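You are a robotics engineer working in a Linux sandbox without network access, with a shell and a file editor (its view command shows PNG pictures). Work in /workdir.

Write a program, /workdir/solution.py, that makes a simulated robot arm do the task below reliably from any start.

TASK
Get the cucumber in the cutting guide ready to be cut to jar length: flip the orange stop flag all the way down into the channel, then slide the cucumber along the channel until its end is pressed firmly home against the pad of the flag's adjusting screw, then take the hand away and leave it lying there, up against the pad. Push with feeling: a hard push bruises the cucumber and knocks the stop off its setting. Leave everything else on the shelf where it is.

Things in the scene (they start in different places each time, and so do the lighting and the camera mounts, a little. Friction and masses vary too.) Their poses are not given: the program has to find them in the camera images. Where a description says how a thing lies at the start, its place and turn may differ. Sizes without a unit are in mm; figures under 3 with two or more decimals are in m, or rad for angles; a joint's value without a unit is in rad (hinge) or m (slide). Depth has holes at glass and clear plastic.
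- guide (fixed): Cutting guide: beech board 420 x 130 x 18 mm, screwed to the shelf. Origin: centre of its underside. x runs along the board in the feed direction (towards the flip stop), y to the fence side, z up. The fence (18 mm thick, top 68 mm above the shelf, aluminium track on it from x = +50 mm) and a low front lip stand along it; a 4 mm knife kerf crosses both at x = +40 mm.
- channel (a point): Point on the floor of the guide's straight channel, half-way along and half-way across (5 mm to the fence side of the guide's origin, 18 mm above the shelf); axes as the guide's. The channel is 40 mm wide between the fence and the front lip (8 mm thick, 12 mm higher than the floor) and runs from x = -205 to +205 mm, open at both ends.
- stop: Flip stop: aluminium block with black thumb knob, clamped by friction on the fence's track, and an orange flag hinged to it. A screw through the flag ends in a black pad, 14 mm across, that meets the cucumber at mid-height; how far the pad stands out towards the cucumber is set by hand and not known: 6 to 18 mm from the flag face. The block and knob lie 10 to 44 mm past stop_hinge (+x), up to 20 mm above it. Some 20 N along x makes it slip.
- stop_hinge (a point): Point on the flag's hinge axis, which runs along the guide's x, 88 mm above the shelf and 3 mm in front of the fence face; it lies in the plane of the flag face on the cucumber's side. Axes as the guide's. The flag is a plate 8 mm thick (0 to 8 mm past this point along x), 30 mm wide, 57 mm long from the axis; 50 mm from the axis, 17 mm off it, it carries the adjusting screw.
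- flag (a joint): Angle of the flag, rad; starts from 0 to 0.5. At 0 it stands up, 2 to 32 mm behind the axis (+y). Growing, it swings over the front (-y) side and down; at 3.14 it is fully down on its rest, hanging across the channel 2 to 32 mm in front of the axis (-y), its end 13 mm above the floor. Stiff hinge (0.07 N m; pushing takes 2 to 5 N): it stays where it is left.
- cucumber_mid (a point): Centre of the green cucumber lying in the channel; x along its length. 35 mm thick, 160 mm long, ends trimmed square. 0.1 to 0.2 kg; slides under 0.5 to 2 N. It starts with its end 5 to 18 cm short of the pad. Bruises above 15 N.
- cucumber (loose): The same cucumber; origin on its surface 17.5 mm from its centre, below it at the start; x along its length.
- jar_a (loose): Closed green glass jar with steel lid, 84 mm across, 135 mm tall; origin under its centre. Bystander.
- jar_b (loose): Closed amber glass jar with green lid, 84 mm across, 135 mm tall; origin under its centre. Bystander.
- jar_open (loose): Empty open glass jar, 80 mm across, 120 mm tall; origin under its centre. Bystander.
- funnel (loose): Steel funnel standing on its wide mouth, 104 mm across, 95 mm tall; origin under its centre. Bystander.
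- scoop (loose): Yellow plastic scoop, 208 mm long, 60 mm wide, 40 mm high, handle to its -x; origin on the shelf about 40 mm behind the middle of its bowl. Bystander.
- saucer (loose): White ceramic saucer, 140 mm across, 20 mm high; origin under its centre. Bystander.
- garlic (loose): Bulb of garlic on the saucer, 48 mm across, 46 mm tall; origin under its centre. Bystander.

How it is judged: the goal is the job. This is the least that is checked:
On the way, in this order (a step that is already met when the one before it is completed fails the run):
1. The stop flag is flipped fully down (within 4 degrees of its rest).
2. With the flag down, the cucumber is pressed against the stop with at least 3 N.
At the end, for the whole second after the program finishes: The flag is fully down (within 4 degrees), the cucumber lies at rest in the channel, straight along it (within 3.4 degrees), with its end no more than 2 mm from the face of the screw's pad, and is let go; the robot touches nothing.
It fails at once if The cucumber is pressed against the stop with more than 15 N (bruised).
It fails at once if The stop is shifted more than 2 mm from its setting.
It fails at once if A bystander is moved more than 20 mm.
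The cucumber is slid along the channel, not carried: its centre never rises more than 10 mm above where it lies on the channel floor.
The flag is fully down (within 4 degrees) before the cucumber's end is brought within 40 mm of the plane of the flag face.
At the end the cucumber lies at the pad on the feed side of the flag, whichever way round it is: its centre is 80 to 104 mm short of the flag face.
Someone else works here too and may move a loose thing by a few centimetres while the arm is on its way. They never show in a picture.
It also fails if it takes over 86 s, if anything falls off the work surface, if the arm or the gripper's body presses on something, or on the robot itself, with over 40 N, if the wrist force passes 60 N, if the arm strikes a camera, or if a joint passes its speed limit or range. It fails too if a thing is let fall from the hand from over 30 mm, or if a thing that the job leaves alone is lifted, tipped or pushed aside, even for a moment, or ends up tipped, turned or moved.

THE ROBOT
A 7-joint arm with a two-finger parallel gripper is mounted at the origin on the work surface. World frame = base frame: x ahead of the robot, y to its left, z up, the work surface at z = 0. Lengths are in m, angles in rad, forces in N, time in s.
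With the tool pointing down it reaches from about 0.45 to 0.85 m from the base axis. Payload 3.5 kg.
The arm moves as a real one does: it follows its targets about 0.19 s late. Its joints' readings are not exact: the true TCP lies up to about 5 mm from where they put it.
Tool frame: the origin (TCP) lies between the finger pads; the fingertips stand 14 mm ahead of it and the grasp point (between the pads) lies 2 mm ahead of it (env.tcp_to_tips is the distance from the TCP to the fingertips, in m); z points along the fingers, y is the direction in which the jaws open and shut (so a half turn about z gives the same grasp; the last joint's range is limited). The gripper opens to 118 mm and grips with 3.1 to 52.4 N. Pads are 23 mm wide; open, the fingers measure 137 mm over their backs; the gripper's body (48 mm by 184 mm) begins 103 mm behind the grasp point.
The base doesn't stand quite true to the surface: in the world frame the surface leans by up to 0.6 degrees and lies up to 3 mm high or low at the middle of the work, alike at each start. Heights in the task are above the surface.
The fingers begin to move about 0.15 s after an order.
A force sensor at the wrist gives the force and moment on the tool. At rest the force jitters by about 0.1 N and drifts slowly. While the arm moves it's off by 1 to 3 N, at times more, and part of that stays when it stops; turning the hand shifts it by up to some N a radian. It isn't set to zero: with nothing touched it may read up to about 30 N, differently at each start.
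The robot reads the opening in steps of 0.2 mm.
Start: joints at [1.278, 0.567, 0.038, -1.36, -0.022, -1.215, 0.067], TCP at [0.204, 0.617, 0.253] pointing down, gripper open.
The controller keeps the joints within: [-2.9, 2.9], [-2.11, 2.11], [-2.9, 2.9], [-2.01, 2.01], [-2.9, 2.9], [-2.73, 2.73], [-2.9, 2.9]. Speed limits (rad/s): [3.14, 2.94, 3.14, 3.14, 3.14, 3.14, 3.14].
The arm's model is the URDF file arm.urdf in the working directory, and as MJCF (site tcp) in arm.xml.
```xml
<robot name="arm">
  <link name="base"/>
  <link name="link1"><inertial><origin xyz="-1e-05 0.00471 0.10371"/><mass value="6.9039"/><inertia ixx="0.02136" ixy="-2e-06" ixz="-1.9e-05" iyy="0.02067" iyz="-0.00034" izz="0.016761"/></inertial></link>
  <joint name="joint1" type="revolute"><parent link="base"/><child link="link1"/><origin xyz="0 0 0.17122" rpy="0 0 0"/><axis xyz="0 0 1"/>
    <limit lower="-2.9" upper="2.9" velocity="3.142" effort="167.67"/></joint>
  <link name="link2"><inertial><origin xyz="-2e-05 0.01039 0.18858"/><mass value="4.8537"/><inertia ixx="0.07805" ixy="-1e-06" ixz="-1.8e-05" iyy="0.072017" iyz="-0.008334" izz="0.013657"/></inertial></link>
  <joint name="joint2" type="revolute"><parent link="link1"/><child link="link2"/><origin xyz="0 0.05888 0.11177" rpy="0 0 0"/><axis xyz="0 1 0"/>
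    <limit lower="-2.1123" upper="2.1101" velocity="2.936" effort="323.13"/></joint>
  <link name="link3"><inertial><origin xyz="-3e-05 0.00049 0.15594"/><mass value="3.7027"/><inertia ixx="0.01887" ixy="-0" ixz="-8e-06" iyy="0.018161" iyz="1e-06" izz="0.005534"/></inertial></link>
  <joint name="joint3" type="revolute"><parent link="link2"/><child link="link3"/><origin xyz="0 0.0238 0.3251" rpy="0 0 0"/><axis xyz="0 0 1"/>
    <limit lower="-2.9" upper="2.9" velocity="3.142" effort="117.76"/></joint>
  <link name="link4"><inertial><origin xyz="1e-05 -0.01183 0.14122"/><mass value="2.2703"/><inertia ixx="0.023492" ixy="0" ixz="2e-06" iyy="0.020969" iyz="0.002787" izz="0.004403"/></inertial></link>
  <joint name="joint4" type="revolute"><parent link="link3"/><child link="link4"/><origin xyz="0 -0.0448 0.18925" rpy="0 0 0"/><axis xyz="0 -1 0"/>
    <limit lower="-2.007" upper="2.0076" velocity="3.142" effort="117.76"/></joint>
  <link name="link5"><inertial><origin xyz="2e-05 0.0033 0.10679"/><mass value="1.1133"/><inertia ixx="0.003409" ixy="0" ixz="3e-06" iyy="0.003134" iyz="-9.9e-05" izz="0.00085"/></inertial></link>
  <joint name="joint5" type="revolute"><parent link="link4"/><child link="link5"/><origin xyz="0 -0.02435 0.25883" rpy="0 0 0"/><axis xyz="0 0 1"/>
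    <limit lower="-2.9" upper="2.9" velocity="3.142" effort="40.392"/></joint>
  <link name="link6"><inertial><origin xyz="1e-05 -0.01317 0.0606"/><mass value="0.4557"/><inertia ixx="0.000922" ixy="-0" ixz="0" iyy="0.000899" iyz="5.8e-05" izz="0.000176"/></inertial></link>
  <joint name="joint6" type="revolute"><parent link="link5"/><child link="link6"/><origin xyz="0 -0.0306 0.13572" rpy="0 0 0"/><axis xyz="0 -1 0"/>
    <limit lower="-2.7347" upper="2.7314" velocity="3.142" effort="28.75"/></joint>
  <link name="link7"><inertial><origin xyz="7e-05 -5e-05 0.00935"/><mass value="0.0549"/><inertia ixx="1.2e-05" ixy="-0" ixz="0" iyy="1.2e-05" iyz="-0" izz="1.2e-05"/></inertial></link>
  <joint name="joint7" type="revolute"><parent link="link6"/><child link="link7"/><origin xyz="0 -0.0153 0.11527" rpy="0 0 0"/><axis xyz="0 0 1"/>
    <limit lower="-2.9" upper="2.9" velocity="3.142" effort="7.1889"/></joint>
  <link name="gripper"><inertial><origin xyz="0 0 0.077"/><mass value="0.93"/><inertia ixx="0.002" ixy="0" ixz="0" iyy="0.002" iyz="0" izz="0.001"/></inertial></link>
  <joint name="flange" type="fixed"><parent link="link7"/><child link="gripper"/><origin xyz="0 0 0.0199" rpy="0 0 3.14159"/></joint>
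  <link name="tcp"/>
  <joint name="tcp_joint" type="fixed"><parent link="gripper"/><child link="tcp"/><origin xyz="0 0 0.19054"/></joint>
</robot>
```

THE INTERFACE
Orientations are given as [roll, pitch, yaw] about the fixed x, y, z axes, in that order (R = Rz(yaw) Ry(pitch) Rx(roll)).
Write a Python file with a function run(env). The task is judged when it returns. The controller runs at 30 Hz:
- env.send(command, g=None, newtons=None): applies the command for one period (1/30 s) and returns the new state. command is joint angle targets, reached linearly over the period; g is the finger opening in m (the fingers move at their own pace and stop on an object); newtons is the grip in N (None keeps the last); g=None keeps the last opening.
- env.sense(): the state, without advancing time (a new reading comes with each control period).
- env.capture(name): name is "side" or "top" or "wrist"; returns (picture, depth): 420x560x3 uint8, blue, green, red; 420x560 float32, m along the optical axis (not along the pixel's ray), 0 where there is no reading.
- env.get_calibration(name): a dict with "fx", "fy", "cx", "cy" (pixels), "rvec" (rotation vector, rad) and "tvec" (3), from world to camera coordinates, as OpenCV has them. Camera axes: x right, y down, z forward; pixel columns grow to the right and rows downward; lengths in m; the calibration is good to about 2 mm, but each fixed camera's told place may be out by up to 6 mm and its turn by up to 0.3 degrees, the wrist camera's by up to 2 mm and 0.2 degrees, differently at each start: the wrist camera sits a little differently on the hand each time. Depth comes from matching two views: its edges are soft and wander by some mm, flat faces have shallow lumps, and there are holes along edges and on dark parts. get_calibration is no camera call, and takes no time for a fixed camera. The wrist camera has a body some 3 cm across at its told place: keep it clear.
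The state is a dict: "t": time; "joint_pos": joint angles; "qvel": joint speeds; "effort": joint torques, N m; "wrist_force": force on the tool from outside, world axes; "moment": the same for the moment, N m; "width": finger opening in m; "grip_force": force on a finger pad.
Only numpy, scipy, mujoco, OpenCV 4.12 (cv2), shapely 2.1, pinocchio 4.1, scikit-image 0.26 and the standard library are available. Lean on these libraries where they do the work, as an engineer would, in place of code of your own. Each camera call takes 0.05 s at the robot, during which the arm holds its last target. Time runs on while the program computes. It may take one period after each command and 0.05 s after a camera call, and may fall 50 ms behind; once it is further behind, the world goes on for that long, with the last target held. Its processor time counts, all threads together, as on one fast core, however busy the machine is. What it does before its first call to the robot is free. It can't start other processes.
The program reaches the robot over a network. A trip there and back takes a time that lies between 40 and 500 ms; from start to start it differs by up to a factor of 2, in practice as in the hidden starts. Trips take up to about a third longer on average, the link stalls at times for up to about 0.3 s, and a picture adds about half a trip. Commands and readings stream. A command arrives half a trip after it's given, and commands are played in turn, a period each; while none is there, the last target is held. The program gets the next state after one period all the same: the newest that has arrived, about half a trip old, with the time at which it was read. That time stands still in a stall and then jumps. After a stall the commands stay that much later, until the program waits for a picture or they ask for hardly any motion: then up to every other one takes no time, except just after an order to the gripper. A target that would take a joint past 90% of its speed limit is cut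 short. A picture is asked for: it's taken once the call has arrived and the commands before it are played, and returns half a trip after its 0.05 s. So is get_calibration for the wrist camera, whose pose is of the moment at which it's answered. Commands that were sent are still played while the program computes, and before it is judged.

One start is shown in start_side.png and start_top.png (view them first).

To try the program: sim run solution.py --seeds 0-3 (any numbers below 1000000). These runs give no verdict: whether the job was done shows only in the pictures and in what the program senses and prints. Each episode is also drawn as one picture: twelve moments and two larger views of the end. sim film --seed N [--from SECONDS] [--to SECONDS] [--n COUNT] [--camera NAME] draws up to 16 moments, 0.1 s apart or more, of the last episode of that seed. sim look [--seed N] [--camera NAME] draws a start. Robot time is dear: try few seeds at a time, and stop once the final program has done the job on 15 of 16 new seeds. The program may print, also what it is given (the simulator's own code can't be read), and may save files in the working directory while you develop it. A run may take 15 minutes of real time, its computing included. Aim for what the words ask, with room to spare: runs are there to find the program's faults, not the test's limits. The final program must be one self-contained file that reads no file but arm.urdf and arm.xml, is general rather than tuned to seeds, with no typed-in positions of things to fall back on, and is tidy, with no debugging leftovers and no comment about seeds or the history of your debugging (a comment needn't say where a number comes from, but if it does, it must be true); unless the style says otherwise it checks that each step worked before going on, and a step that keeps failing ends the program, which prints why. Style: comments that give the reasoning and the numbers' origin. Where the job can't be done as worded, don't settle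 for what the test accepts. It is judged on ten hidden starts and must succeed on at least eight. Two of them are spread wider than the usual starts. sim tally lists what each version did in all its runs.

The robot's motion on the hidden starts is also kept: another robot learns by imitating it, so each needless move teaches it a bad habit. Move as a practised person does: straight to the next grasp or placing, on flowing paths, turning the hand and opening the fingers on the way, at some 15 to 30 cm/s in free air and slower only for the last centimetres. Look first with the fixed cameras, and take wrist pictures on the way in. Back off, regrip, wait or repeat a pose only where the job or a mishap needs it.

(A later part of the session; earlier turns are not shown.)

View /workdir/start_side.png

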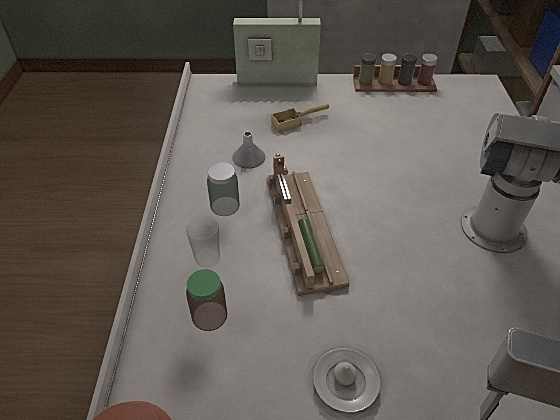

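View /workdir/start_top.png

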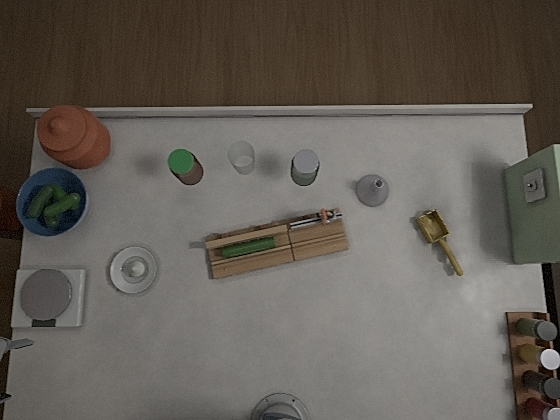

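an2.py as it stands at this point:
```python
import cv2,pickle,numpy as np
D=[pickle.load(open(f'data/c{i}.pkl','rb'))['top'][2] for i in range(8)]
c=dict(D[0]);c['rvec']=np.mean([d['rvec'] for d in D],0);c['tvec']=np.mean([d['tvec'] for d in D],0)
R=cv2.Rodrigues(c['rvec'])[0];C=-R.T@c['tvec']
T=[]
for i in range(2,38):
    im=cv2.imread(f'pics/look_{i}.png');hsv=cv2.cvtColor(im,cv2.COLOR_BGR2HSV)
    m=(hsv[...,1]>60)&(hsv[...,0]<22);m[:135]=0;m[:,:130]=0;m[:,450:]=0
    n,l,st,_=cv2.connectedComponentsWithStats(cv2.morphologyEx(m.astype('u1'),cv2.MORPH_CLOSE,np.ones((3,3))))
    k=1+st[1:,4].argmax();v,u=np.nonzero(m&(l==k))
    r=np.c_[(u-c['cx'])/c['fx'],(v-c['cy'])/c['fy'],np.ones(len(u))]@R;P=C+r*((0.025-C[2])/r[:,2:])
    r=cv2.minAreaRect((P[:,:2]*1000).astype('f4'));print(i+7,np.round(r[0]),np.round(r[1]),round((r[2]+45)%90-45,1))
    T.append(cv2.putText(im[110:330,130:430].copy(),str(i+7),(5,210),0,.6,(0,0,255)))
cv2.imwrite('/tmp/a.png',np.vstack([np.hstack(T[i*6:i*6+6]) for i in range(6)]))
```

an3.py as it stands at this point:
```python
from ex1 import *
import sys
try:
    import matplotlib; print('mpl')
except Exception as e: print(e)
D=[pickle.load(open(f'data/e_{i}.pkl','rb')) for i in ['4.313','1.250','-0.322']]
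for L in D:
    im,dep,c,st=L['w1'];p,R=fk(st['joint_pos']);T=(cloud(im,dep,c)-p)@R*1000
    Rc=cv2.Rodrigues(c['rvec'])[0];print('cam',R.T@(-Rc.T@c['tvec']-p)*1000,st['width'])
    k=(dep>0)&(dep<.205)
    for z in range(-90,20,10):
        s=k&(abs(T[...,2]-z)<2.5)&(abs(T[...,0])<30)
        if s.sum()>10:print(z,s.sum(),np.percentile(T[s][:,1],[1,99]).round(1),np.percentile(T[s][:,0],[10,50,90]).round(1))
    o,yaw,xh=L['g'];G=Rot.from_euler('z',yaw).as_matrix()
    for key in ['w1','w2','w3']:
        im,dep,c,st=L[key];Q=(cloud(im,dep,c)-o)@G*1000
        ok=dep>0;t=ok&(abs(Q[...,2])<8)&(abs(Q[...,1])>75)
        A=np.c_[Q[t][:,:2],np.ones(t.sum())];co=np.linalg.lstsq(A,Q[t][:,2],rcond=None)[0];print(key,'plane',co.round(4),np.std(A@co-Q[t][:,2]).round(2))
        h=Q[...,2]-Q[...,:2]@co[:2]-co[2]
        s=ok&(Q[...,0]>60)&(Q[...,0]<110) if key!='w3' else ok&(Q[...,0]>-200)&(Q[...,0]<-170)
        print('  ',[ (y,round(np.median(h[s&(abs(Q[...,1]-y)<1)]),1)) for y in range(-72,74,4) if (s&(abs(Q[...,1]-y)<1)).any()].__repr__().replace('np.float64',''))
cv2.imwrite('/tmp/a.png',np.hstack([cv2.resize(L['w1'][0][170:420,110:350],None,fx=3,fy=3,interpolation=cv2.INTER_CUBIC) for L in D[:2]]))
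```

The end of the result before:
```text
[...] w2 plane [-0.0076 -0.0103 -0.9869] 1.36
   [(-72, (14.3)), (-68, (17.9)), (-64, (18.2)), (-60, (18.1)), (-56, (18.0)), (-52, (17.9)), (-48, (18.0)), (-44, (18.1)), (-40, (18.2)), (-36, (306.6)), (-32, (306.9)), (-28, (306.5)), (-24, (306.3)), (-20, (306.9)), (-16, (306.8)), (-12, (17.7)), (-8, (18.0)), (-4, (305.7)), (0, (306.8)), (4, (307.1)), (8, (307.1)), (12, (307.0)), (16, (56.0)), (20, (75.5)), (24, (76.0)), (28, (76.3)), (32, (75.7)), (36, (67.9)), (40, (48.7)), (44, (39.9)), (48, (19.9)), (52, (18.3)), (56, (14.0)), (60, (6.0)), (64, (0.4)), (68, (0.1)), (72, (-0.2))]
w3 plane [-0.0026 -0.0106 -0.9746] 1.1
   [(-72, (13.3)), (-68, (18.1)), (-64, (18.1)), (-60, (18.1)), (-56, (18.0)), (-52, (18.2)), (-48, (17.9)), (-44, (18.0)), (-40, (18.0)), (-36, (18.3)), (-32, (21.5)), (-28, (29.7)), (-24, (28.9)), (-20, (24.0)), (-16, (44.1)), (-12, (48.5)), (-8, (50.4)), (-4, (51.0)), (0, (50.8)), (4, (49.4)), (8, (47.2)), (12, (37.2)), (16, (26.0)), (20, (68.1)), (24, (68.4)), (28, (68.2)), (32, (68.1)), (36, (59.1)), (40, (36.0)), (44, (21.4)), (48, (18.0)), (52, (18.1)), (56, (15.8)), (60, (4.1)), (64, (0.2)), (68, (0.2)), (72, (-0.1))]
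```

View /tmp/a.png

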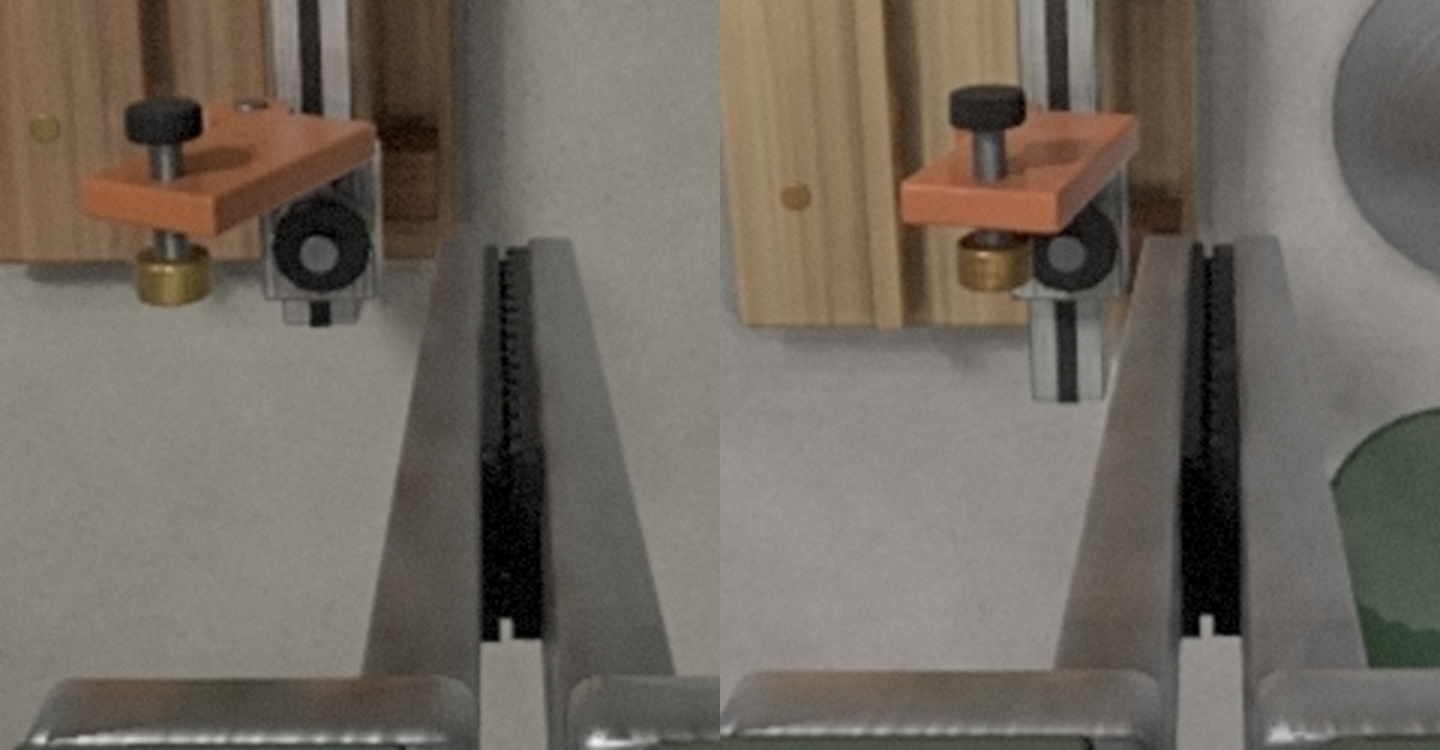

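```bash
cd /workdir; cat > solution.py <<'E'
"""Flip the cutting guide's stop flag down, then slide the cucumber home against its pad.

The shut fingers are used as one blade throughout; nothing is grasped.
  1. The top camera finds the guide, the stop and the cucumber to about a centimetre.
  2. A wrist picture from above the flag fixes the hinge. The fingertip then rides on the
     flag's back edge round the hinge, and feels for the flag's rest at the end.
  3. A wrist picture on the way back checks the flag and finds the pad; another finds
     the cucumber's rear end, in case it has been moved meanwhile.
  4. The fingertip slides the cucumber up to the pad, presses by feel and lifts away.
Wrist pictures are placed with the same joint readings that place the fingers, so most of
the arm's own error cancels. Units are m, rad, N and s.
"""
import itertools
from dataclasses import dataclass

import cv2
import mujoco
import numpy as np
from scipy.optimize import minimize
from scipy.spatial.transform import Rotation

DT = 1 / 30

# The guide, in its own frame, from the task's description.
BOARD_LENGTH, BOARD_WIDTH, BOARD_TOP = 0.420, 0.130, 0.018
CHANNEL_Y = 0.005
HINGE_Y, HINGE_Z = 0.022, 0.088
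FLAG_THICK, FLAG_LENGTH = 0.008, 0.057
FLAG_NEAR, FLAG_BACK = 0.002, 0.032     # the plate's two long edges, off the axis
SCREW_OFF, SCREW_OUT = 0.017, 0.050
PAD_RADIUS = 0.007
PAD_THICK = 0.004                       # judged from wrist pictures
CUCUMBER_LENGTH, CUCUMBER_TOP = 0.160, BOARD_TOP + 0.035
FLAG_TOLERANCE = np.radians(4)

# Half sizes of the shut fingertip along tool x and y, measured in wrist pictures.
TIP_HALF_WIDTH, TIP_HALF_THICK = 0.011, 0.0093

# Speeds of the fingertip.
TRAVEL, APPROACH, SLIDE, TOUCH = 0.28, 0.15, 0.10, 0.05
TURN_RATE = 0.7                         # rad/s, for the hand and the elbow


class Failure(Exception):
    """A step did not work; the message says why."""


def unit(v):
    return v / np.linalg.norm(v)


# ---------------------------------------------------------------- seeing

@dataclass
class Frame:
    """A rigid frame: axes (columns) and origin in the world."""
    axes: np.ndarray
    origin: np.ndarray

    def world(self, p):
        return np.asarray(p) @ self.axes.T + self.origin

    def local(self, p):
        return (np.asarray(p) - self.origin) @ self.axes

    @property
    def yaw(self):
        return np.arctan2(self.axes[1, 0], self.axes[0, 0])

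    def moved(self, rotvec, shift):
        """This frame turned and shifted in its own coordinates."""
        return Frame(self.axes @ Rotation.from_rotvec(rotvec).as_matrix(), self.world(shift))


def camera_frame(calibration):
    axes = cv2.Rodrigues(np.asarray(calibration["rvec"], float))[0].T
    return Frame(axes, -axes @ np.asarray(calibration["tvec"], float))


class View:
    """One picture with its depth, placed in the world."""

    def __init__(self, picture, depth, calibration, camera):
        self.camera = camera
        self.focal = np.array([calibration["fx"], calibration["fy"]])
        self.centre = np.array([calibration["cx"], calibration["cy"]])
        self.depth = depth
        # Colour ratios hardly change with shade or the strength of the light.
        blue, green, red = cv2.split(cv2.GaussianBlur(picture.astype(np.float32), (0, 0), 0.8) + 4)
        self.brightness = (blue + green + red) / 3
        self.warmth = (red - blue) / (red + blue)       # wood against the grey shelf
        self.redness = (red - green) / (red + green)    # flag above wood, cucumber below 0

    def cloud(self, step):
        """World points of every step-th pixel that has depth, and their (row, column)."""
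        rows, cols = (step * i for i in np.nonzero(self.depth[::step, ::step]))
        rays = np.c_[(np.c_[cols, rows] - self.centre) / self.focal, np.ones(len(rows))]
        return self.camera.world(rays * self.depth[rows, cols, None]), (rows, cols)

    def project(self, points):
        p = self.camera.local(points)
        return p[..., :2] / p[..., 2:] * self.focal + self.centre

    def sample(self, image, frame, xs, ys, z):
        """The image over a level grid of the frame; NaN where it is unseen or hidden."""
        points = frame.world(np.stack(np.broadcast_arrays(xs[:, None], ys[None], z), -1))
        pixels = self.project(points).astype(np.float32)
        values = cv2.remap(image, pixels, None, cv2.INTER_LINEAR, borderValue=np.nan)
        seen = cv2.remap(self.depth, pixels, None, cv2.INTER_NEAREST)
        values[(seen > 0) & (seen < self.camera.local(points)[..., 2] - 0.025)] = np.nan
        return values

    def overlap(self, score, corners):
        """Sum of a score image over the outline of a convex solid, to a fraction of a pixel."""
        pixels = self.project(corners)
        low = np.floor(pixels.min(0)).astype(int) - 1
        high = np.ceil(pixels.max(0)).astype(int) + 2
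        if (low < 0).any() or (high > score.shape[::-1]).any():
            return -1e6
        size, fine = high - low, 4
        mask = np.zeros(size[::-1] * fine, np.uint8)
        hull = cv2.convexHull(np.round(((pixels - low + 0.5) * fine - 0.5) * 16).astype(np.int32))
        cv2.fillConvexPoly(mask, hull, 255, shift=4)
        cover = cv2.resize(mask, tuple(size), interpolation=cv2.INTER_AREA) / 255
        return float((cover * score[low[1]:high[1], low[0]:high[0]]).sum())


def robust_fit(inputs, values, scales):
    """Linear fit (slopes, offset) that drops what lies off it by more than each scale in turn."""
    design = np.c_[inputs, np.ones(len(values))]
    fit = np.r_[np.zeros(design.shape[1] - 1), np.median(values)]
    for scale in scales:
        keep = np.abs(design @ fit - values) < scale
        fit = np.linalg.lstsq(design[keep], values[keep], rcond=None)[0]
    return fit


def survey(view):
    """From the top camera: the guide's frame, and the x of the flag face and cucumber's rear."""
    points, pixels = view.cloud(1)
    near = (np.abs(points[:, 2]) < 0.2) & (np.hypot(*points[:, :2].T) < 0.95) & (points[:, 0] > 0.15)
    points, pixels = points[near], tuple(i[near] for i in pixels)
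    # This camera's depth is off by up to a centimetre, so slide each point along its ray
    # until its height is the one measured above the shelf.
    shelf = robust_fit(points[::20, :2], points[::20, 2], (0.02, 0.01, 0.008))
    height = points[:, 2] - points[:, :2] @ shelf[:2] - shelf[2]
    eye = view.camera.origin
    points = eye + (points - eye) * ((height - eye[2]) / (points[:, 2] - eye[2]))[:, None]

    bare = np.abs(height) < 0.005
    warmth, redness = (c[pixels] - np.median(c[pixels][bare]) for c in (view.warmth, view.redness))
    wood = (warmth > 0.09) & (height > 0.004) & (height < 0.09)
    mask = np.zeros(view.depth.shape, np.uint8)
    mask[pixels] = wood
    # Closing bridges the knife kerf and the small holes in the depth.
    labels = cv2.connectedComponents(cv2.morphologyEx(mask, cv2.MORPH_CLOSE, np.ones((5, 5))))[1]
    labels = np.where(wood, labels[pixels], 0)
    boards = []
    for label in 1 + np.nonzero(np.bincount(labels)[1:] > 1500)[0]:
        centre, (a, b), angle = cv2.minAreaRect(points[labels == label, :2].astype(np.float32))
        misfit = abs(max(a, b) - BOARD_LENGTH) + abs(min(a, b) - BOARD_WIDTH)
        boards.append((misfit, centre, np.radians(angle + 90 * (b > a))))
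    if not boards or min(boards)[0] > 0.07:
        raise Failure("the top camera shows no board of the guide's size")
    _, centre, yaw = min(boards)
    guide = Frame(np.eye(3), np.zeros(3)).moved([0, 0, yaw], [*centre, 0])

    def over_board():
        p = guide.local(points)
        return p, (np.abs(p[:, 0]) < BOARD_LENGTH / 2 + 0.03) & (np.abs(p[:, 1]) < BOARD_WIDTH / 2)

    p, inside = over_board()
    if np.median(p[inside & (height > 0.055), 1]) < 0:      # the fence marks the +y side
        guide = guide.moved([0, 0, np.pi], np.zeros(3))
        p, inside = over_board()
    flag = inside & (height > 0.105) & (p[:, 0] > 0.05) & (redness > 0.1)
    cucumber = inside & (np.abs(p[:, 1] - CHANNEL_Y) < 0.025) & (height > 0.025) & (redness < -0.08)
    if flag.sum() < 3:      # so thin a plate can fall in a hole in the depth; the block is beside it
        flag = inside & (height > 0.09) & (p[:, 0] > 0.05)
    if flag.sum() < 3 or cucumber.sum() < 50:
        raise Failure("the top camera does not show the stop and the cucumber on the guide")
    return (guide, np.median(p[flag, 0]) - FLAG_THICK / 2,
            np.mean(np.percentile(p[cucumber, 0], [5, 95])) - CUCUMBER_LENGTH / 2)


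def refine_guide(view, guide):
    """Level the guide's frame on the shelf and line it up with the board's front edge."""
    p = guide.local(view.cloud(4)[0])
    shelf = p[(np.abs(p[:, 2]) < 0.012) & (np.abs(np.abs(p[:, 1]) - 0.12) < 0.04)]
    if len(shelf) < 200:
        raise Failure("the wrist camera does not show the shelf beside the guide")
    dx, dy, dz = robust_fit(shelf[:, :2], shelf[:, 2], (0.008, 0.004, 0.003))
    guide = guide.moved([dy, -dx, 0], [0, 0, dz])

    # The edge is taken from colour, which is sharper than depth. Each line of samples runs
    # from the shelf onto the board, so its share of shelf colour says where the edge is.
    reach, step = 0.025, 0.0005
    xs = np.arange(-0.19, 0.19, 0.002)
    ys = -BOARD_WIDTH / 2 + np.arange(-reach + step / 2, reach, step)
    lines = view.sample(view.warmth, guide, xs, ys, BOARD_TOP)
    outer, inner = lines[:, :8].mean(1), lines[:, -8:].mean(1)
    good = np.isfinite(lines).all(1) & (inner - outer > 0.08)
    if good.sum() < 20:
        raise Failure("the wrist camera does not show the board's front edge")
    edge = (lines < (outer + inner)[:, None] / 2)[good].sum(1) * step - reach
    slope, offset = robust_fit(xs[good], edge, (0.01, 0.003, 0.0015))
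    return guide.moved([0, 0, slope], [0, offset, 0])


def on_flag(angle, x, off, out):
    """Guide coordinates of points of the flag: off the axis sideways, and out along its length."""
    c, s = np.cos(angle), np.sin(angle)
    return np.stack(np.broadcast_arrays(x, HINGE_Y + c * off - s * out, HINGE_Z + s * off + c * out), -1)


def best_fit(score, grids):
    """The parameters with the highest score: first on the grids, then polished."""
    start = np.array(max(itertools.product(*grids), key=lambda v: score(*v)))
    steps = np.diag([g[1] - g[0] for g in grids])
    result = minimize(lambda v: -score(*v), start, method="Nelder-Mead",
                      options={"initial_simplex": np.vstack([start, start + steps / 2]), "maxfev": 40})
    return result.x, -result.fun


def find_flag(view, guide, face, angles):
    """The x of the flag face, near `face`, and the flag's angle: the plate fitted to the orange."""
    wood = np.nanmedian(view.sample(view.redness, guide, np.arange(0, 0.2, 0.005),
                                    np.arange(-0.06, -0.03, 0.005), BOARD_TOP))
    orange = np.clip((view.redness - wood - 0.07) / 0.04, -1, 1)
    corners = np.array(list(itertools.product(
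        (0, FLAG_THICK), (FLAG_NEAR, FLAG_BACK), (0, FLAG_LENGTH)))).T

    def score(x, angle):
        return view.overlap(orange, guide.world(on_flag(angle, x + corners[0], *corners[1:])))

    (face, angle), pixels = best_fit(score, (face + np.arange(-0.024, 0.025, 0.008), angles))
    if pixels < 200:
        raise Failure("the wrist camera does not show the flag")
    return face, angle


def find_pad(view, guide, face):
    """The x of the pad's face, and the angle of the lowered flag: a disc fitted to the black."""
    floor = np.nanmedian(view.sample(view.brightness, guide, face + np.arange(-0.04, 0, 0.002),
                                     CHANNEL_Y + np.arange(-0.015, 0.016, 0.003), BOARD_TOP))
    black = np.clip((0.65 - view.brightness / floor) / 0.15, -1, 1) - (view.redness > 0.2)
    rim = np.tile(np.linspace(0, 2 * np.pi, 16, endpoint=False), 2)
    along = np.repeat([0, PAD_THICK], 16)

    def score(x, angle):
        return view.overlap(black, guide.world(on_flag(
            angle, x + along, SCREW_OFF + PAD_RADIUS * np.cos(rim), SCREW_OUT + PAD_RADIUS * np.sin(rim))))

    (pad, angle), pixels = best_fit(score, (face - np.arange(0.004, 0.021, 0.002),
                                            np.pi + np.arange(-0.3, 0.11, 0.1)))
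    if pixels < 50:
        raise Failure("the wrist camera does not show the pad")
    return pad, angle


def find_cucumber_rear(view, guide):
    """The x at which the green skin begins, along the cucumber's top line."""
    step = 0.0005
    xs = np.arange(-0.30, 0.12, step)
    line = np.median(view.sample(view.redness, guide, xs,
                                 CHANNEL_Y + np.arange(-0.004, 0.0041, 0.001), CUCUMBER_TOP), axis=1)
    green = line < -0.1
    run = 30        # 15 mm of unbroken green
    starts = np.nonzero(np.convolve(green, np.ones(run), "valid") == run)[0]
    if not len(starts) or np.isnan(line[starts[0] - 1]):
        raise Failure("the wrist camera does not show the cucumber's rear end")
    return xs[starts[0]]


# ---------------------------------------------------------------- moving
#
# A pose is 7 numbers: the middle of the fingertip (3), the hand's yaw, lean and tilt, and
# joint 3, which swings the elbow out. With the guide's yaw and no lean or tilt the fingers
# point down, the jaws lie across the channel and the camera is on the feed side. Lean
# points the fingers towards the fence; tilt points them back along the channel.

POINT_DOWN = np.diag([-1.0, 1.0, -1.0])


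def hand_axes(yaw, lean, tilt):
    return Rotation.from_euler("ZXY", [yaw, lean, tilt]).as_matrix() @ POINT_DOWN


def pose(guide, tip, swivel, lean=0.0, tilt=0.0, turn=0.0):
    return np.r_[guide.world(tip), guide.yaw + turn, lean, tilt, swivel]


class Arm:
    """Kinematics, smooth paths and the wrist camera."""

    def __init__(self, env):
        self.env = env
        self.model = mujoco.MjModel.from_xml_path("arm.xml")
        self.data = mujoco.MjData(self.model)
        self.state = env.sense()
        self.joints = np.array(self.state["joint_pos"])
        tip = self.fingertip(self.joints)
        angles = Rotation.from_matrix(tip.axes @ POINT_DOWN).as_euler("ZXY")
        self.pose = np.r_[tip.origin, angles, self.joints[2]]
        # The camera's place on the hand is read once, at rest; later pictures are placed by
        # the joint readings, which saves a trip over the network each time.
        self.calibration = env.get_calibration("wrist")
        camera = camera_frame(self.calibration)
        self.mount = Frame(tip.axes.T @ camera.axes, tip.local(camera.origin))

    def fingertip(self, joints):
        self.data.qpos[:] = joints
        mujoco.mj_kinematics(self.model, self.data)
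        site = self.data.site("tcp")
        axes = site.xmat.reshape(3, 3).copy()
        return Frame(axes, site.xpos + self.env.tcp_to_tips * axes[:, 2])

    def solve(self, target, joints, margin):
        """Joint angles for a pose by Newton's method; None if not `margin` inside their ranges."""
        axes = hand_axes(*target[3:6])
        joints, free, jacobian = joints.copy(), [0, 1, 3, 4, 5, 6], np.zeros((6, 7))
        joints[2] = target[6]
        for _ in range(30):
            tip = self.fingertip(joints)
            error = np.r_[target[:3] - tip.origin, cv2.Rodrigues(axes @ tip.axes.T)[0].ravel()]
            if np.abs(error).max() < 2e-5:
                low, high = self.model.jnt_range.T
                return joints if ((joints > low + margin) & (joints < high - margin)).all() else None
            mujoco.mj_comPos(self.model, self.data)
            mujoco.mj_jac(self.model, self.data, jacobian[:3], jacobian[3:], tip.origin,
                          self.model.site("tcp").bodyid[0])
            step = np.linalg.solve(jacobian[:, free], error)
            joints[free] += step * min(1, 0.4 / np.abs(step).max())
        return None

    def reaches(self, poses):
        """Whether the way through these poses is in reach, with room for later corrections."""
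        joints = self.joints
        for a, b in zip(poses, poses[1:]):
            for target in (a, (2 * a + b) / 3, (a + 2 * b) / 3, b):
                # 0.04 rad of elbow is about 15 mm of reach. Near joint 6 = 0 the wrist would spin.
                joints = self.solve(target, joints, 0.045)
                if joints is None or joints[5] > -0.25:
                    return False
        return True

    def command(self, target):
        joints = self.solve(target, self.joints, 0.005)
        if joints is None:
            raise Failure("the path leaves the arm's reach")
        self.pose, self.joints = target, joints
        self.state = self.env.send(joints, 0.0, 30.0)

    def timed(self, legs, blend):
        """One pose per period through the (pose, speed) legs, corners rounded over `blend` s."""
        poses = np.array([self.pose] + [target for target, _ in legs])
        change = np.diff(poses, axis=0)
        durations = np.maximum(np.linalg.norm(change[:, :3], axis=1) / [speed for _, speed in legs],
                               np.abs(change[:, 3:]).max(1) / TURN_RATE)
        times = np.r_[0, np.cumsum(durations + 1e-6)]
        window = np.hanning(round(blend / DT) + 2)[1:-1]
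        ticks = DT * np.arange(2 - len(window), times[-1] / DT + len(window))
        return np.stack([np.convolve(np.interp(ticks, times, column), window / window.sum(), "valid")
                         for column in poses.T], 1)

    def move(self, legs, blend=0.45, force_limit=25.0):
        """Follow the legs; on an unexpected force, go back along the path until it is gone."""
        calm, path = self.force.copy(), self.timed(legs, blend)
        for i, target in enumerate(path):
            self.command(target)
            if np.linalg.norm(self.force - calm) > force_limit:
                for back in path[max(0, i - 40):i][::-1]:
                    self.command(back)
                raise Failure("the hand ran into something")

    def hold(self, seconds):
        for _ in range(round(seconds / DT)):
            self.command(self.pose)

    @property
    def force(self):
        return np.asarray(self.state["wrist_force"])

    def look(self):
        self.hold(0.2)      # the arm's lag: it is all but still when the picture is taken
        picture, depth = self.env.capture("wrist")
        self.state = self.env.sense()
        tip = self.fingertip(self.state["joint_pos"])
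        return View(picture, depth, self.calibration,
                    Frame(tip.axes @ self.mount.axes, tip.world(self.mount.origin)))

    def press(self, direction, newtons, reach):
        """PLACEHOLDER"""
        self.hold(0.7)
        start, calm = self.pose.copy(), self.force.copy()
        for i in range(int(reach / 0.002 / DT)):
            self.command(start + np.r_[direction * 0.002 * DT * i, np.zeros(4)])
            if (calm - self.force) @ direction > newtons:
                self.hold(1.0)
                return self.fingertip(self.state["joint_pos"]).origin, (calm - self.force) @ direction
        return self.fingertip(self.state["joint_pos"]).origin, 0.0


# ---------------------------------------------------------------- the job

RIDE = 0.042        # how far out along the flag the middle of the fingertip rides
FLIP_LEAN = 0.09    # the tip leads, so that it bears on the flag's end and not near the hinge
PUSH_TILT = -0.07   # the tip's edge leads, so that it meets the cucumber at its own height
PUSH_Z = 0.034      # near the cucumber's axis, and above the 30 mm lip
SWIVELS = (0.0, -0.4, -0.8, -1.2)


def flip_pose(guide, face, angle, stance, gap=0.0, share=1.0):
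    """The fingertip `gap` off the flag's back edge, with this share of the stance's tilt taken up."""
    swivel, tilt = stance[0], stance[1] * share
    turn = 0.4 * tilt   # carries the tilted wrist away from the base as well
    lean = FLIP_LEAN * np.clip(angle / np.pi, 0, 1) ** 2
    axes = hand_axes(turn, lean, tilt)
    normal = np.array([0, np.cos(angle), np.sin(angle)])
    tip = on_flag(angle, face + FLAG_THICK / 2,
                  FLAG_BACK + gap + TIP_HALF_THICK * abs(normal @ axes[:, 1]), RIDE)
    # A tilted tip touches with its lower corner, so that corner is the one put on the flag.
    tip += axes[:, 0] * TIP_HALF_WIDTH * np.clip(tilt / 0.5, -1, 1)
    return pose(guide, tip, swivel, lean, tilt, turn)


def above_flag(guide, face, stance):
    """Clear of the flag and the jars (135 mm), with the flag in view ahead of the fingers."""
    return pose(guide, [face + 0.015, 0.065, 0.19], stance[0])


def flip_arc(guide, face, start, stance, count):
    """From just behind the flag at `start` round to a few mm short of its rest."""
    angles = np.linspace(start - 0.15, np.pi - 0.1, count)
    return [flip_pose(guide, face, a, stance, share=np.interp(a, [angles[0], 1.9], [0.35, 1]))
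            for a in angles]


def leave_flag(guide, face, stance, lean):
    """Straight off the lowered flag, then up in front of the channel with the pad in view."""
    return [flip_pose(guide, face, np.pi, stance, gap=0.008),
            pose(guide, [face - 0.05, -0.03, 0.115], stance[0], lean)]


def push_pose(guide, rear, stance, z=PUSH_Z):
    """The fingertip's leading edge at x = rear; leaning over the fence, it keeps further from it."""
    swivel, lean = stance
    return pose(guide, [rear - TIP_HALF_WIDTH, CHANNEL_Y - 0.001 + 0.025 * min(lean, 0), z],
                swivel, lean, PUSH_TILT)


def above_rear(guide, rear, stance):
    """Over the front lip, so that the fingers don't hide the cucumber's end."""
    return pose(guide, [rear - 0.02, -0.02, 0.10], *stance, PUSH_TILT)


def first(options, works, what):
    for option in options:
        if works(option):
            return option
    raise Failure(f"{what} is out of the arm's reach")


def plan(arm, guide, face, rear):
    """Choose how to hold the arm: as upright as the guide's distance from the base allows.

    Close to the base the elbow folds to its limit. Swinging the elbow out gains up to 9 cm;
    beyond that the hand is tilted so that the wrist stays further out than the fingertip.
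    """
    tilts = (0.0, 0.3, -0.3, 0.5, -0.5, 0.7, -0.7, 0.85, -0.85)
    flip = first(((s, t) for t in tilts for s in SWIVELS),
                 lambda s: arm.reaches([flip_pose(guide, face, np.pi, s, gap=0.008)]
                                       + flip_arc(guide, face, 0, s, 6)[::-1]
                                       + [above_flag(guide, face, s)]), "the flag")
    # Leaning towards the fence side (+) lifts the gripper's body clear of the jars behind it.
    home = face - CUCUMBER_LENGTH
    push = first(((s, lean) for lean in (0.08, 0.0, -0.08, -0.16, -0.24) for s in SWIVELS if s <= flip[0]),
                 lambda s: arm.reaches([above_rear(guide, home, s), push_pose(guide, home, s),
                                        push_pose(guide, rear - 0.02, s), above_rear(guide, rear, s)]),
                 "the cucumber")
    lean = first((0.0, -0.1, -0.2, -0.3, -0.4),
                 lambda a: arm.reaches(leave_flag(guide, face, flip, a) + [above_rear(guide, rear, push)]),
                 "the way from the flag to the cucumber")
    return flip, lean, push


def swing_to(arm, target):
    """Legs of an arc about the base: the straight line would pass too close to it."""
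    poses = np.linspace(arm.pose, target, 12)
    ends = poses[[0, -1], :2]
    radius = np.linspace(*np.hypot(*ends.T), len(poses))
    bearing = np.linspace(*np.arctan2(ends[:, 1], ends[:, 0]), len(poses))
    poses[:, 0], poses[:, 1] = radius * np.cos(bearing), radius * np.sin(bearing)
    return [(p, TRAVEL) for p in poses[1:]]


def do_job(env):
    arm = Arm(env)
    top = env.get_calibration("top")
    guide, face, rear = survey(View(*env.capture("top"), top, camera_frame(top)))
    flip, lean, push = plan(arm, guide, face, rear)
    print("survey", guide.origin, guide.yaw, face, rear, flip, lean, push)
    arm.move(swing_to(arm, above_flag(guide, face, flip)), blend=0.7)
    view = arm.look()
    guide = refine_guide(view, guide)
    face, angle = find_flag(view, guide, face, np.arange(0, 0.7, 0.2))
    print("look1", arm.state["t"], guide.origin, guide.yaw, face, angle)
    arc = flip_arc(guide, face, angle, flip, 20)
    arm.move([(arc[0], APPROACH)] + [(p, 0.08) for p in arc[1:]])
    tip, force = arm.press(guide.axes[:, 1], 3, 0.012)
    print("flag press", arm.state["t"], guide.local(tip) - guide.local(flip_pose(guide, face, np.pi, flip)[:3]), force)
    off, up = leave_flag(guide, face, flip, lean)
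    arm.move([(off, TOUCH), (up, APPROACH)])
    view = arm.look()
    guide = refine_guide(view, guide)
    face, angle = find_flag(view, guide, face, np.pi + np.arange(-0.4, 0.1, 0.2))
    pad, angle2 = find_pad(view, guide, face)
    print("look2", arm.state["t"], guide.origin, guide.yaw, face, angle, pad, angle2)
    arm.move([(above_rear(guide, rear, push), TRAVEL)])
    view = arm.look()
    guide = refine_guide(view, guide)
    rear = find_cucumber_rear(view, guide)
    print("look3", arm.state["t"], guide.origin, guide.yaw, rear)
    home = pad - CUCUMBER_LENGTH
    arm.move([(push_pose(guide, rear - 0.018, push, CUCUMBER_TOP + 0.012), APPROACH),
              (push_pose(guide, rear - 0.015, push), SLIDE),
              (push_pose(guide, rear + 0.005, push), TOUCH),
              (push_pose(guide, home - 0.006, push), SLIDE)])
    tip, force = arm.press(guide.axes[:, 0], 2.5, 0.012)
    print("press", arm.state["t"], guide.local(tip)[0] + TIP_HALF_WIDTH - home, force)
    arm.move([(push_pose(guide, home - 0.012, push), TOUCH),
              (push_pose(guide, home - 0.016, push, CUCUMBER_TOP + 0.012), SLIDE),
              (above_rear(guide, home, push), APPROACH)])
    view = arm.look()
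    guide = refine_guide(view, guide)
    print("final", arm.state["t"], find_cucumber_rear(view, guide) - home)


def run(env):
    try:
        do_job(env)
    except Failure as reason:
        print(f"Stopped: {reason}.")
E
cat > off1.py <<'E'
from solution import *
import pickle,time
np.set_printoptions(precision=4,suppress=True)
for i in range(8):
    d=pickle.load(open(f'data/c{i}.pkl','rb'));im,dep,c=d['top'];t=time.time()
    g,f,r=survey(View(im,dep,c,camera_frame(c)));print(g.origin,g.yaw,f,r,time.time()-t)
for i in ['4.313','1.250','-0.322']:
    L=pickle.load(open(f'data/e_{i}.pkl','rb'));im,dep,c,_=L['top'];g,f,r=survey(View(im,dep,c,camera_frame(c)));print('top',g.origin,g.yaw,f,r)
    for k in ['open','w1','w2','w3']:
        t=time.time();im,dep,c,_=L[k];v=View(im,dep,c,camera_frame(c));g2=refine_guide(v,g)
        x=find_cucumber_rear(v,g2) if k=='w3' else find_flag(v,g2,f,np.arange(0,.7,.2))
        print(k,g.local(g2.origin),round(g2.yaw,4),np.array(x),round(time.time()-t,3))
class E:
    tcp_to_tips=.014
    def sense(s):return d['s']
    def get_calibration(s,n):return d[n][2]
    def send(s,q,*a):s.Q.append(q);return d['s']
for x in [.38,.40,.42,.45,.5,.55,.66]:
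  for yaw in [-.3,0,.3]:
    o=[]
    for y in [-.17,-.05,.05,.17]:
        e=E();e.Q=[];arm=Arm(e);g=Frame(np.eye(3),np.zeros(3)).moved([0,0,yaw-np.pi/2],[x,y,0]);t=time.time()
        try:
            fl,le,pu=plan(arm,g,.15,-.15);t=time.time()-t
            arm.move(swing_to(arm,above_flag(g,.15,fl)),.7);arc=flip_arc(g,.15,0,fl,20)
            arm.move([(arc[0], APPROACH)] + [(p, 0.08) for p in arc[1:]]);arm.move([(p,APPROACH) for p in leave_flag(g,.15,fl,le)]);arm.move([(above_rear(g,-.15,pu),TRAVEL)])
            o.append(f'{fl} {le} {pu} t{t:.2f} v{np.abs(np.diff(e.Q,axis=0)).max()*30:.1f}')
        except Failure as ex:o.append(str(ex)[:18])
    print(x,yaw,' | '.join(o))
E
python off1.py
```

```text
[ 0.4266 -0.0107  0.    ] -1.816899575761337 0.14723689910835566 -0.13213890484145493 0.05392098426818848
[0.5375 0.0061 0.    ] -1.3488509283269445 0.13023565550172414 -0.1591184530940955 0.038823843002319336
[ 0.4805 -0.1055  0.    ] -1.7744423963988578 0.14034146575945156 -0.19170048281404878 0.04232192039489746
[ 0.5441 -0.0777  0.    ] -1.5245940771494935 0.11761607889180123 -0.18116050082397583 0.0404973030090332
[0.6104 0.0942 0.    ] -1.7874577972782932 0.14245157559742616 -0.1791805183477757 0.04225969314575195
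[ 0.497  -0.0082  0.    ] -1.6837057017407138 0.11419053187581771 -0.1908273677714699 0.03594684600830078
[0.4169 0.0364 0.    ] -1.6305203774010137 0.15620665585487914 -0.16662478110749293 0.04002189636230469
[0.5746 0.0364 0.    ] -1.7027824572611694 0.12792966717833004 -0.12188985106300038 0.034726858139038086
top [ 0.4266 -0.0107  0.    ] -1.816899575761337 0.14723689910835566 -0.13213890484145493
open [ 0.     -0.0072  0.0014] -1.8111 [0.1491 0.4712] 0.015
w1 [ 0.     -0.0072  0.0014] -1.81 [0.1488 0.4839] 0.014
Traceback (most recent call last):
  File "/workdir/off1.py", line 11, in <module>
    x=find_cucumber_rear(v,g2) if k=='w3' else find_flag(v,g2,f,np.arange(0,.7,.2))
                                               ~~~~~~~~~^^^^^^^^^^^^^^^^^^^^^^^^^^^
  File "/workdir/solution.py", line 238, in find_flag
    raise Failure("the wrist camera does not show the flag")
solution.Failure: the wrist camera does not show the flag
```

```bash
cd /workdir; sed -i "s/\['open','w1','w2','w3'\]/['open','w1','w3']/" off1.py; python off1.py | tail -n +9
```

```text
top [ 0.4266 -0.0107  0.    ] -1.816899575761337 0.14723689910835566 -0.13213890484145493
open [ 0.     -0.0072  0.0014] -1.8111 [0.1491 0.4712] 0.016
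w1 [ 0.     -0.0072  0.0014] -1.81 [0.1488 0.4839] 0.014
w3 [ 0.     -0.0067  0.0013] -1.8096 -0.12849999999999984 0.006
top [0.5375 0.0061 0.    ] -1.3488509283269445 0.13023565550172414 -0.1591184530940955
open [ 0.     -0.0015  0.0012] -1.3451 [0.1358 0.2557] 0.012
w1 [ 0.     -0.0014  0.0014] -1.3436 [0.1358 0.2528] 0.013
Traceback (most recent call last):
  File "/workdir/off1.py", line 11, in <module>
    x=find_cucumber_rear(v,g2) if k=='w3' else find_flag(v,g2,f,np.arange(0,.7,.2))
      ~~~~~~~~~~~~~~~~~~^^^^^^
  File "/workdir/solution.py", line 271, in find_cucumber_rear
    raise Failure("the wrist camera does not show the cucumber's rear end")
solution.Failure: the wrist camera does not show the cucumber's rear end
```

```bash
cd /workdir; cat > off2.py <<'E'
from solution import *
import pickle,time
np.set_printoptions(precision=2,suppress=True,linewidth=200)
for i in ['4.313','1.250','-0.322']:
    L=pickle.load(open(f'data/e_{i}.pkl','rb'));im,dep,c,_=L['top'];g,f,r=survey(View(im,dep,c,camera_frame(c)))
    im,dep,c,_=L['w3'];v=View(im,dep,c,camera_frame(c));g2=refine_guide(v,g)
    print(r);xs=r+np.arange(-.015,.03,.001)
    for I in (v.redness,v.warmth,v.brightness):print(np.median(v.sample(I,g2,xs,.005+np.arange(-.004,.0041,.001),.053),1))
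    im,dep,c,_=L['w1'];v=View(im,dep,c,camera_frame(c));cv2.imwrite(f'/tmp/r{i}.png',np.clip(v.redness*500+80,0,255).astype('u1')[100:320,60:300])
cv2.imwrite('/tmp/a.png',cv2.resize(np.hstack([cv2.imread(f'/tmp/r{i}.png') for i in ['4.313','1.250','-0.322']]),None,fx=2,fy=2))
E
python off2.py
```

View /tmp/a.png

```text
-0.13213890484145493
[ 0.12  0.11  0.11  0.11  0.12  0.12  0.12  0.11  0.11  0.12  0.11  0.1   0.08  0.05  0.04  0.02 -0.01 -0.05 -0.09 -0.12 -0.13 -0.13 -0.14 -0.14 -0.14 -0.14 -0.14 -0.14 -0.14 -0.14 -0.14 -0.14 -0.14
 -0.14 -0.14 -0.14 -0.14 -0.14 -0.14 -0.13 -0.13 -0.13 -0.14 -0.13 -0.13]
[0.24 0.24 0.24 0.24 0.24 0.24 0.24 0.24 0.24 0.24 0.25 0.24 0.22 0.18 0.16 0.14 0.13 0.12 0.1  0.08 0.08 0.08 0.08 0.08 0.08 0.08 0.08 0.08 0.08 0.08 0.08 0.08 0.08 0.08 0.08 0.08 0.08 0.08 0.08
 0.08 0.08 0.09 0.09 0.09 0.09]
[106.03 106.37 106.44 102.25  97.9   96.11  95.52  94.89  93.08  90.91  88.19  90.41  95.97 108.62 117.57 124.33 119.49  91.61  77.84  74.53  71.92  71.26  70.25  70.87  69.82  71.27  71.67  71.93
  72.22  72.    71.63  70.4   70.49  71.16  71.99  71.3   71.23  70.14  71.23  70.96  73.5   72.95  73.12  72.92  72.41]
-0.1591184530940955
[ 0.08  0.08  0.08  0.08  0.08  0.08  0.08  0.08  0.08  0.08  0.08  0.08  0.08  0.08  0.08  0.08  0.08  0.08  0.08  0.07  0.06  0.04  0.01 -0.01 -0.05 -0.07 -0.07 -0.08 -0.08 -0.08 -0.08 -0.08 -0.08
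 -0.08 -0.09 -0.09 -0.09 -0.09 -0.09 -0.09 -0.09 -0.09 -0.09 -0.09 -0.09]
[0.19 0.2  0.19 0.2  0.2  0.2  0.2  0.2  0.2  0.2  0.2  0.2  0.2  0.2  0.2  0.2  0.2  0.2  0.2  0.19 0.18 0.15 0.13 0.13 0.14 0.12 0.11 0.11 0.1  0.1  0.1  0.1  0.1  0.1  0.1  0.1  0.1  0.1  0.1
 0.1  0.1  0.1  0.1  0.1  0.1 ]
[130.22 129.88 130.35 130.93 130.06 129.17 128.6  126.44 125.41 125.44 124.79 119.78 115.84 115.98 115.32 113.45 112.9  111.03 110.56 113.1  116.27 125.08 132.55 106.83  78.44  77.58  77.14  76.24
  76.71  77.17  75.08  75.48  74.76  75.9   75.33  74.6   74.12  74.13  73.82  72.82  73.26  72.8   73.05  72.84  71.92]
-0.19170048281404878
[ 0.02  0.04  0.06  0.07  0.08  0.08  0.08  0.08  0.08  0.08  0.08  0.08  0.08  0.08  0.08  0.07  0.04 -0.   -0.06 -0.1  -0.12 -0.13 -0.13 -0.13 -0.13 -0.13 -0.13 -0.13 -0.13 -0.13 -0.13 -0.13 -0.13
 -0.14 -0.14 -0.14 -0.13 -0.13 -0.13 -0.13 -0.13 -0.13 -0.13 -0.13 -0.13]
[0.05 0.08 0.14 0.17 0.2  0.21 0.21 0.21 0.21 0.21 0.21 0.21 0.21 0.21 0.21 0.2  0.17 0.13 0.11 0.07 0.07 0.07 0.07 0.07 0.07 0.07 0.07 0.07 0.08 0.08 0.07 0.07 0.08 0.08 0.08 0.08 0.08 0.08 0.08
 0.08 0.09 0.09 0.09 0.09 0.1 ]
[120.97 121.05 122.15 132.56 127.01 121.25 121.47 120.94 114.96 111.05 112.54 112.07 110.94 111.45 110.   109.33 114.13 107.79  82.14  79.67  71.35  69.9   70.6   69.88  70.13  70.69  70.33  69.66
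  69.48  69.9   70.25  69.97  70.69  69.92  69.68  70.4   70.73  70.56  70.25  70.33  70.54  69.46  70.07  69.99  68.92]
```

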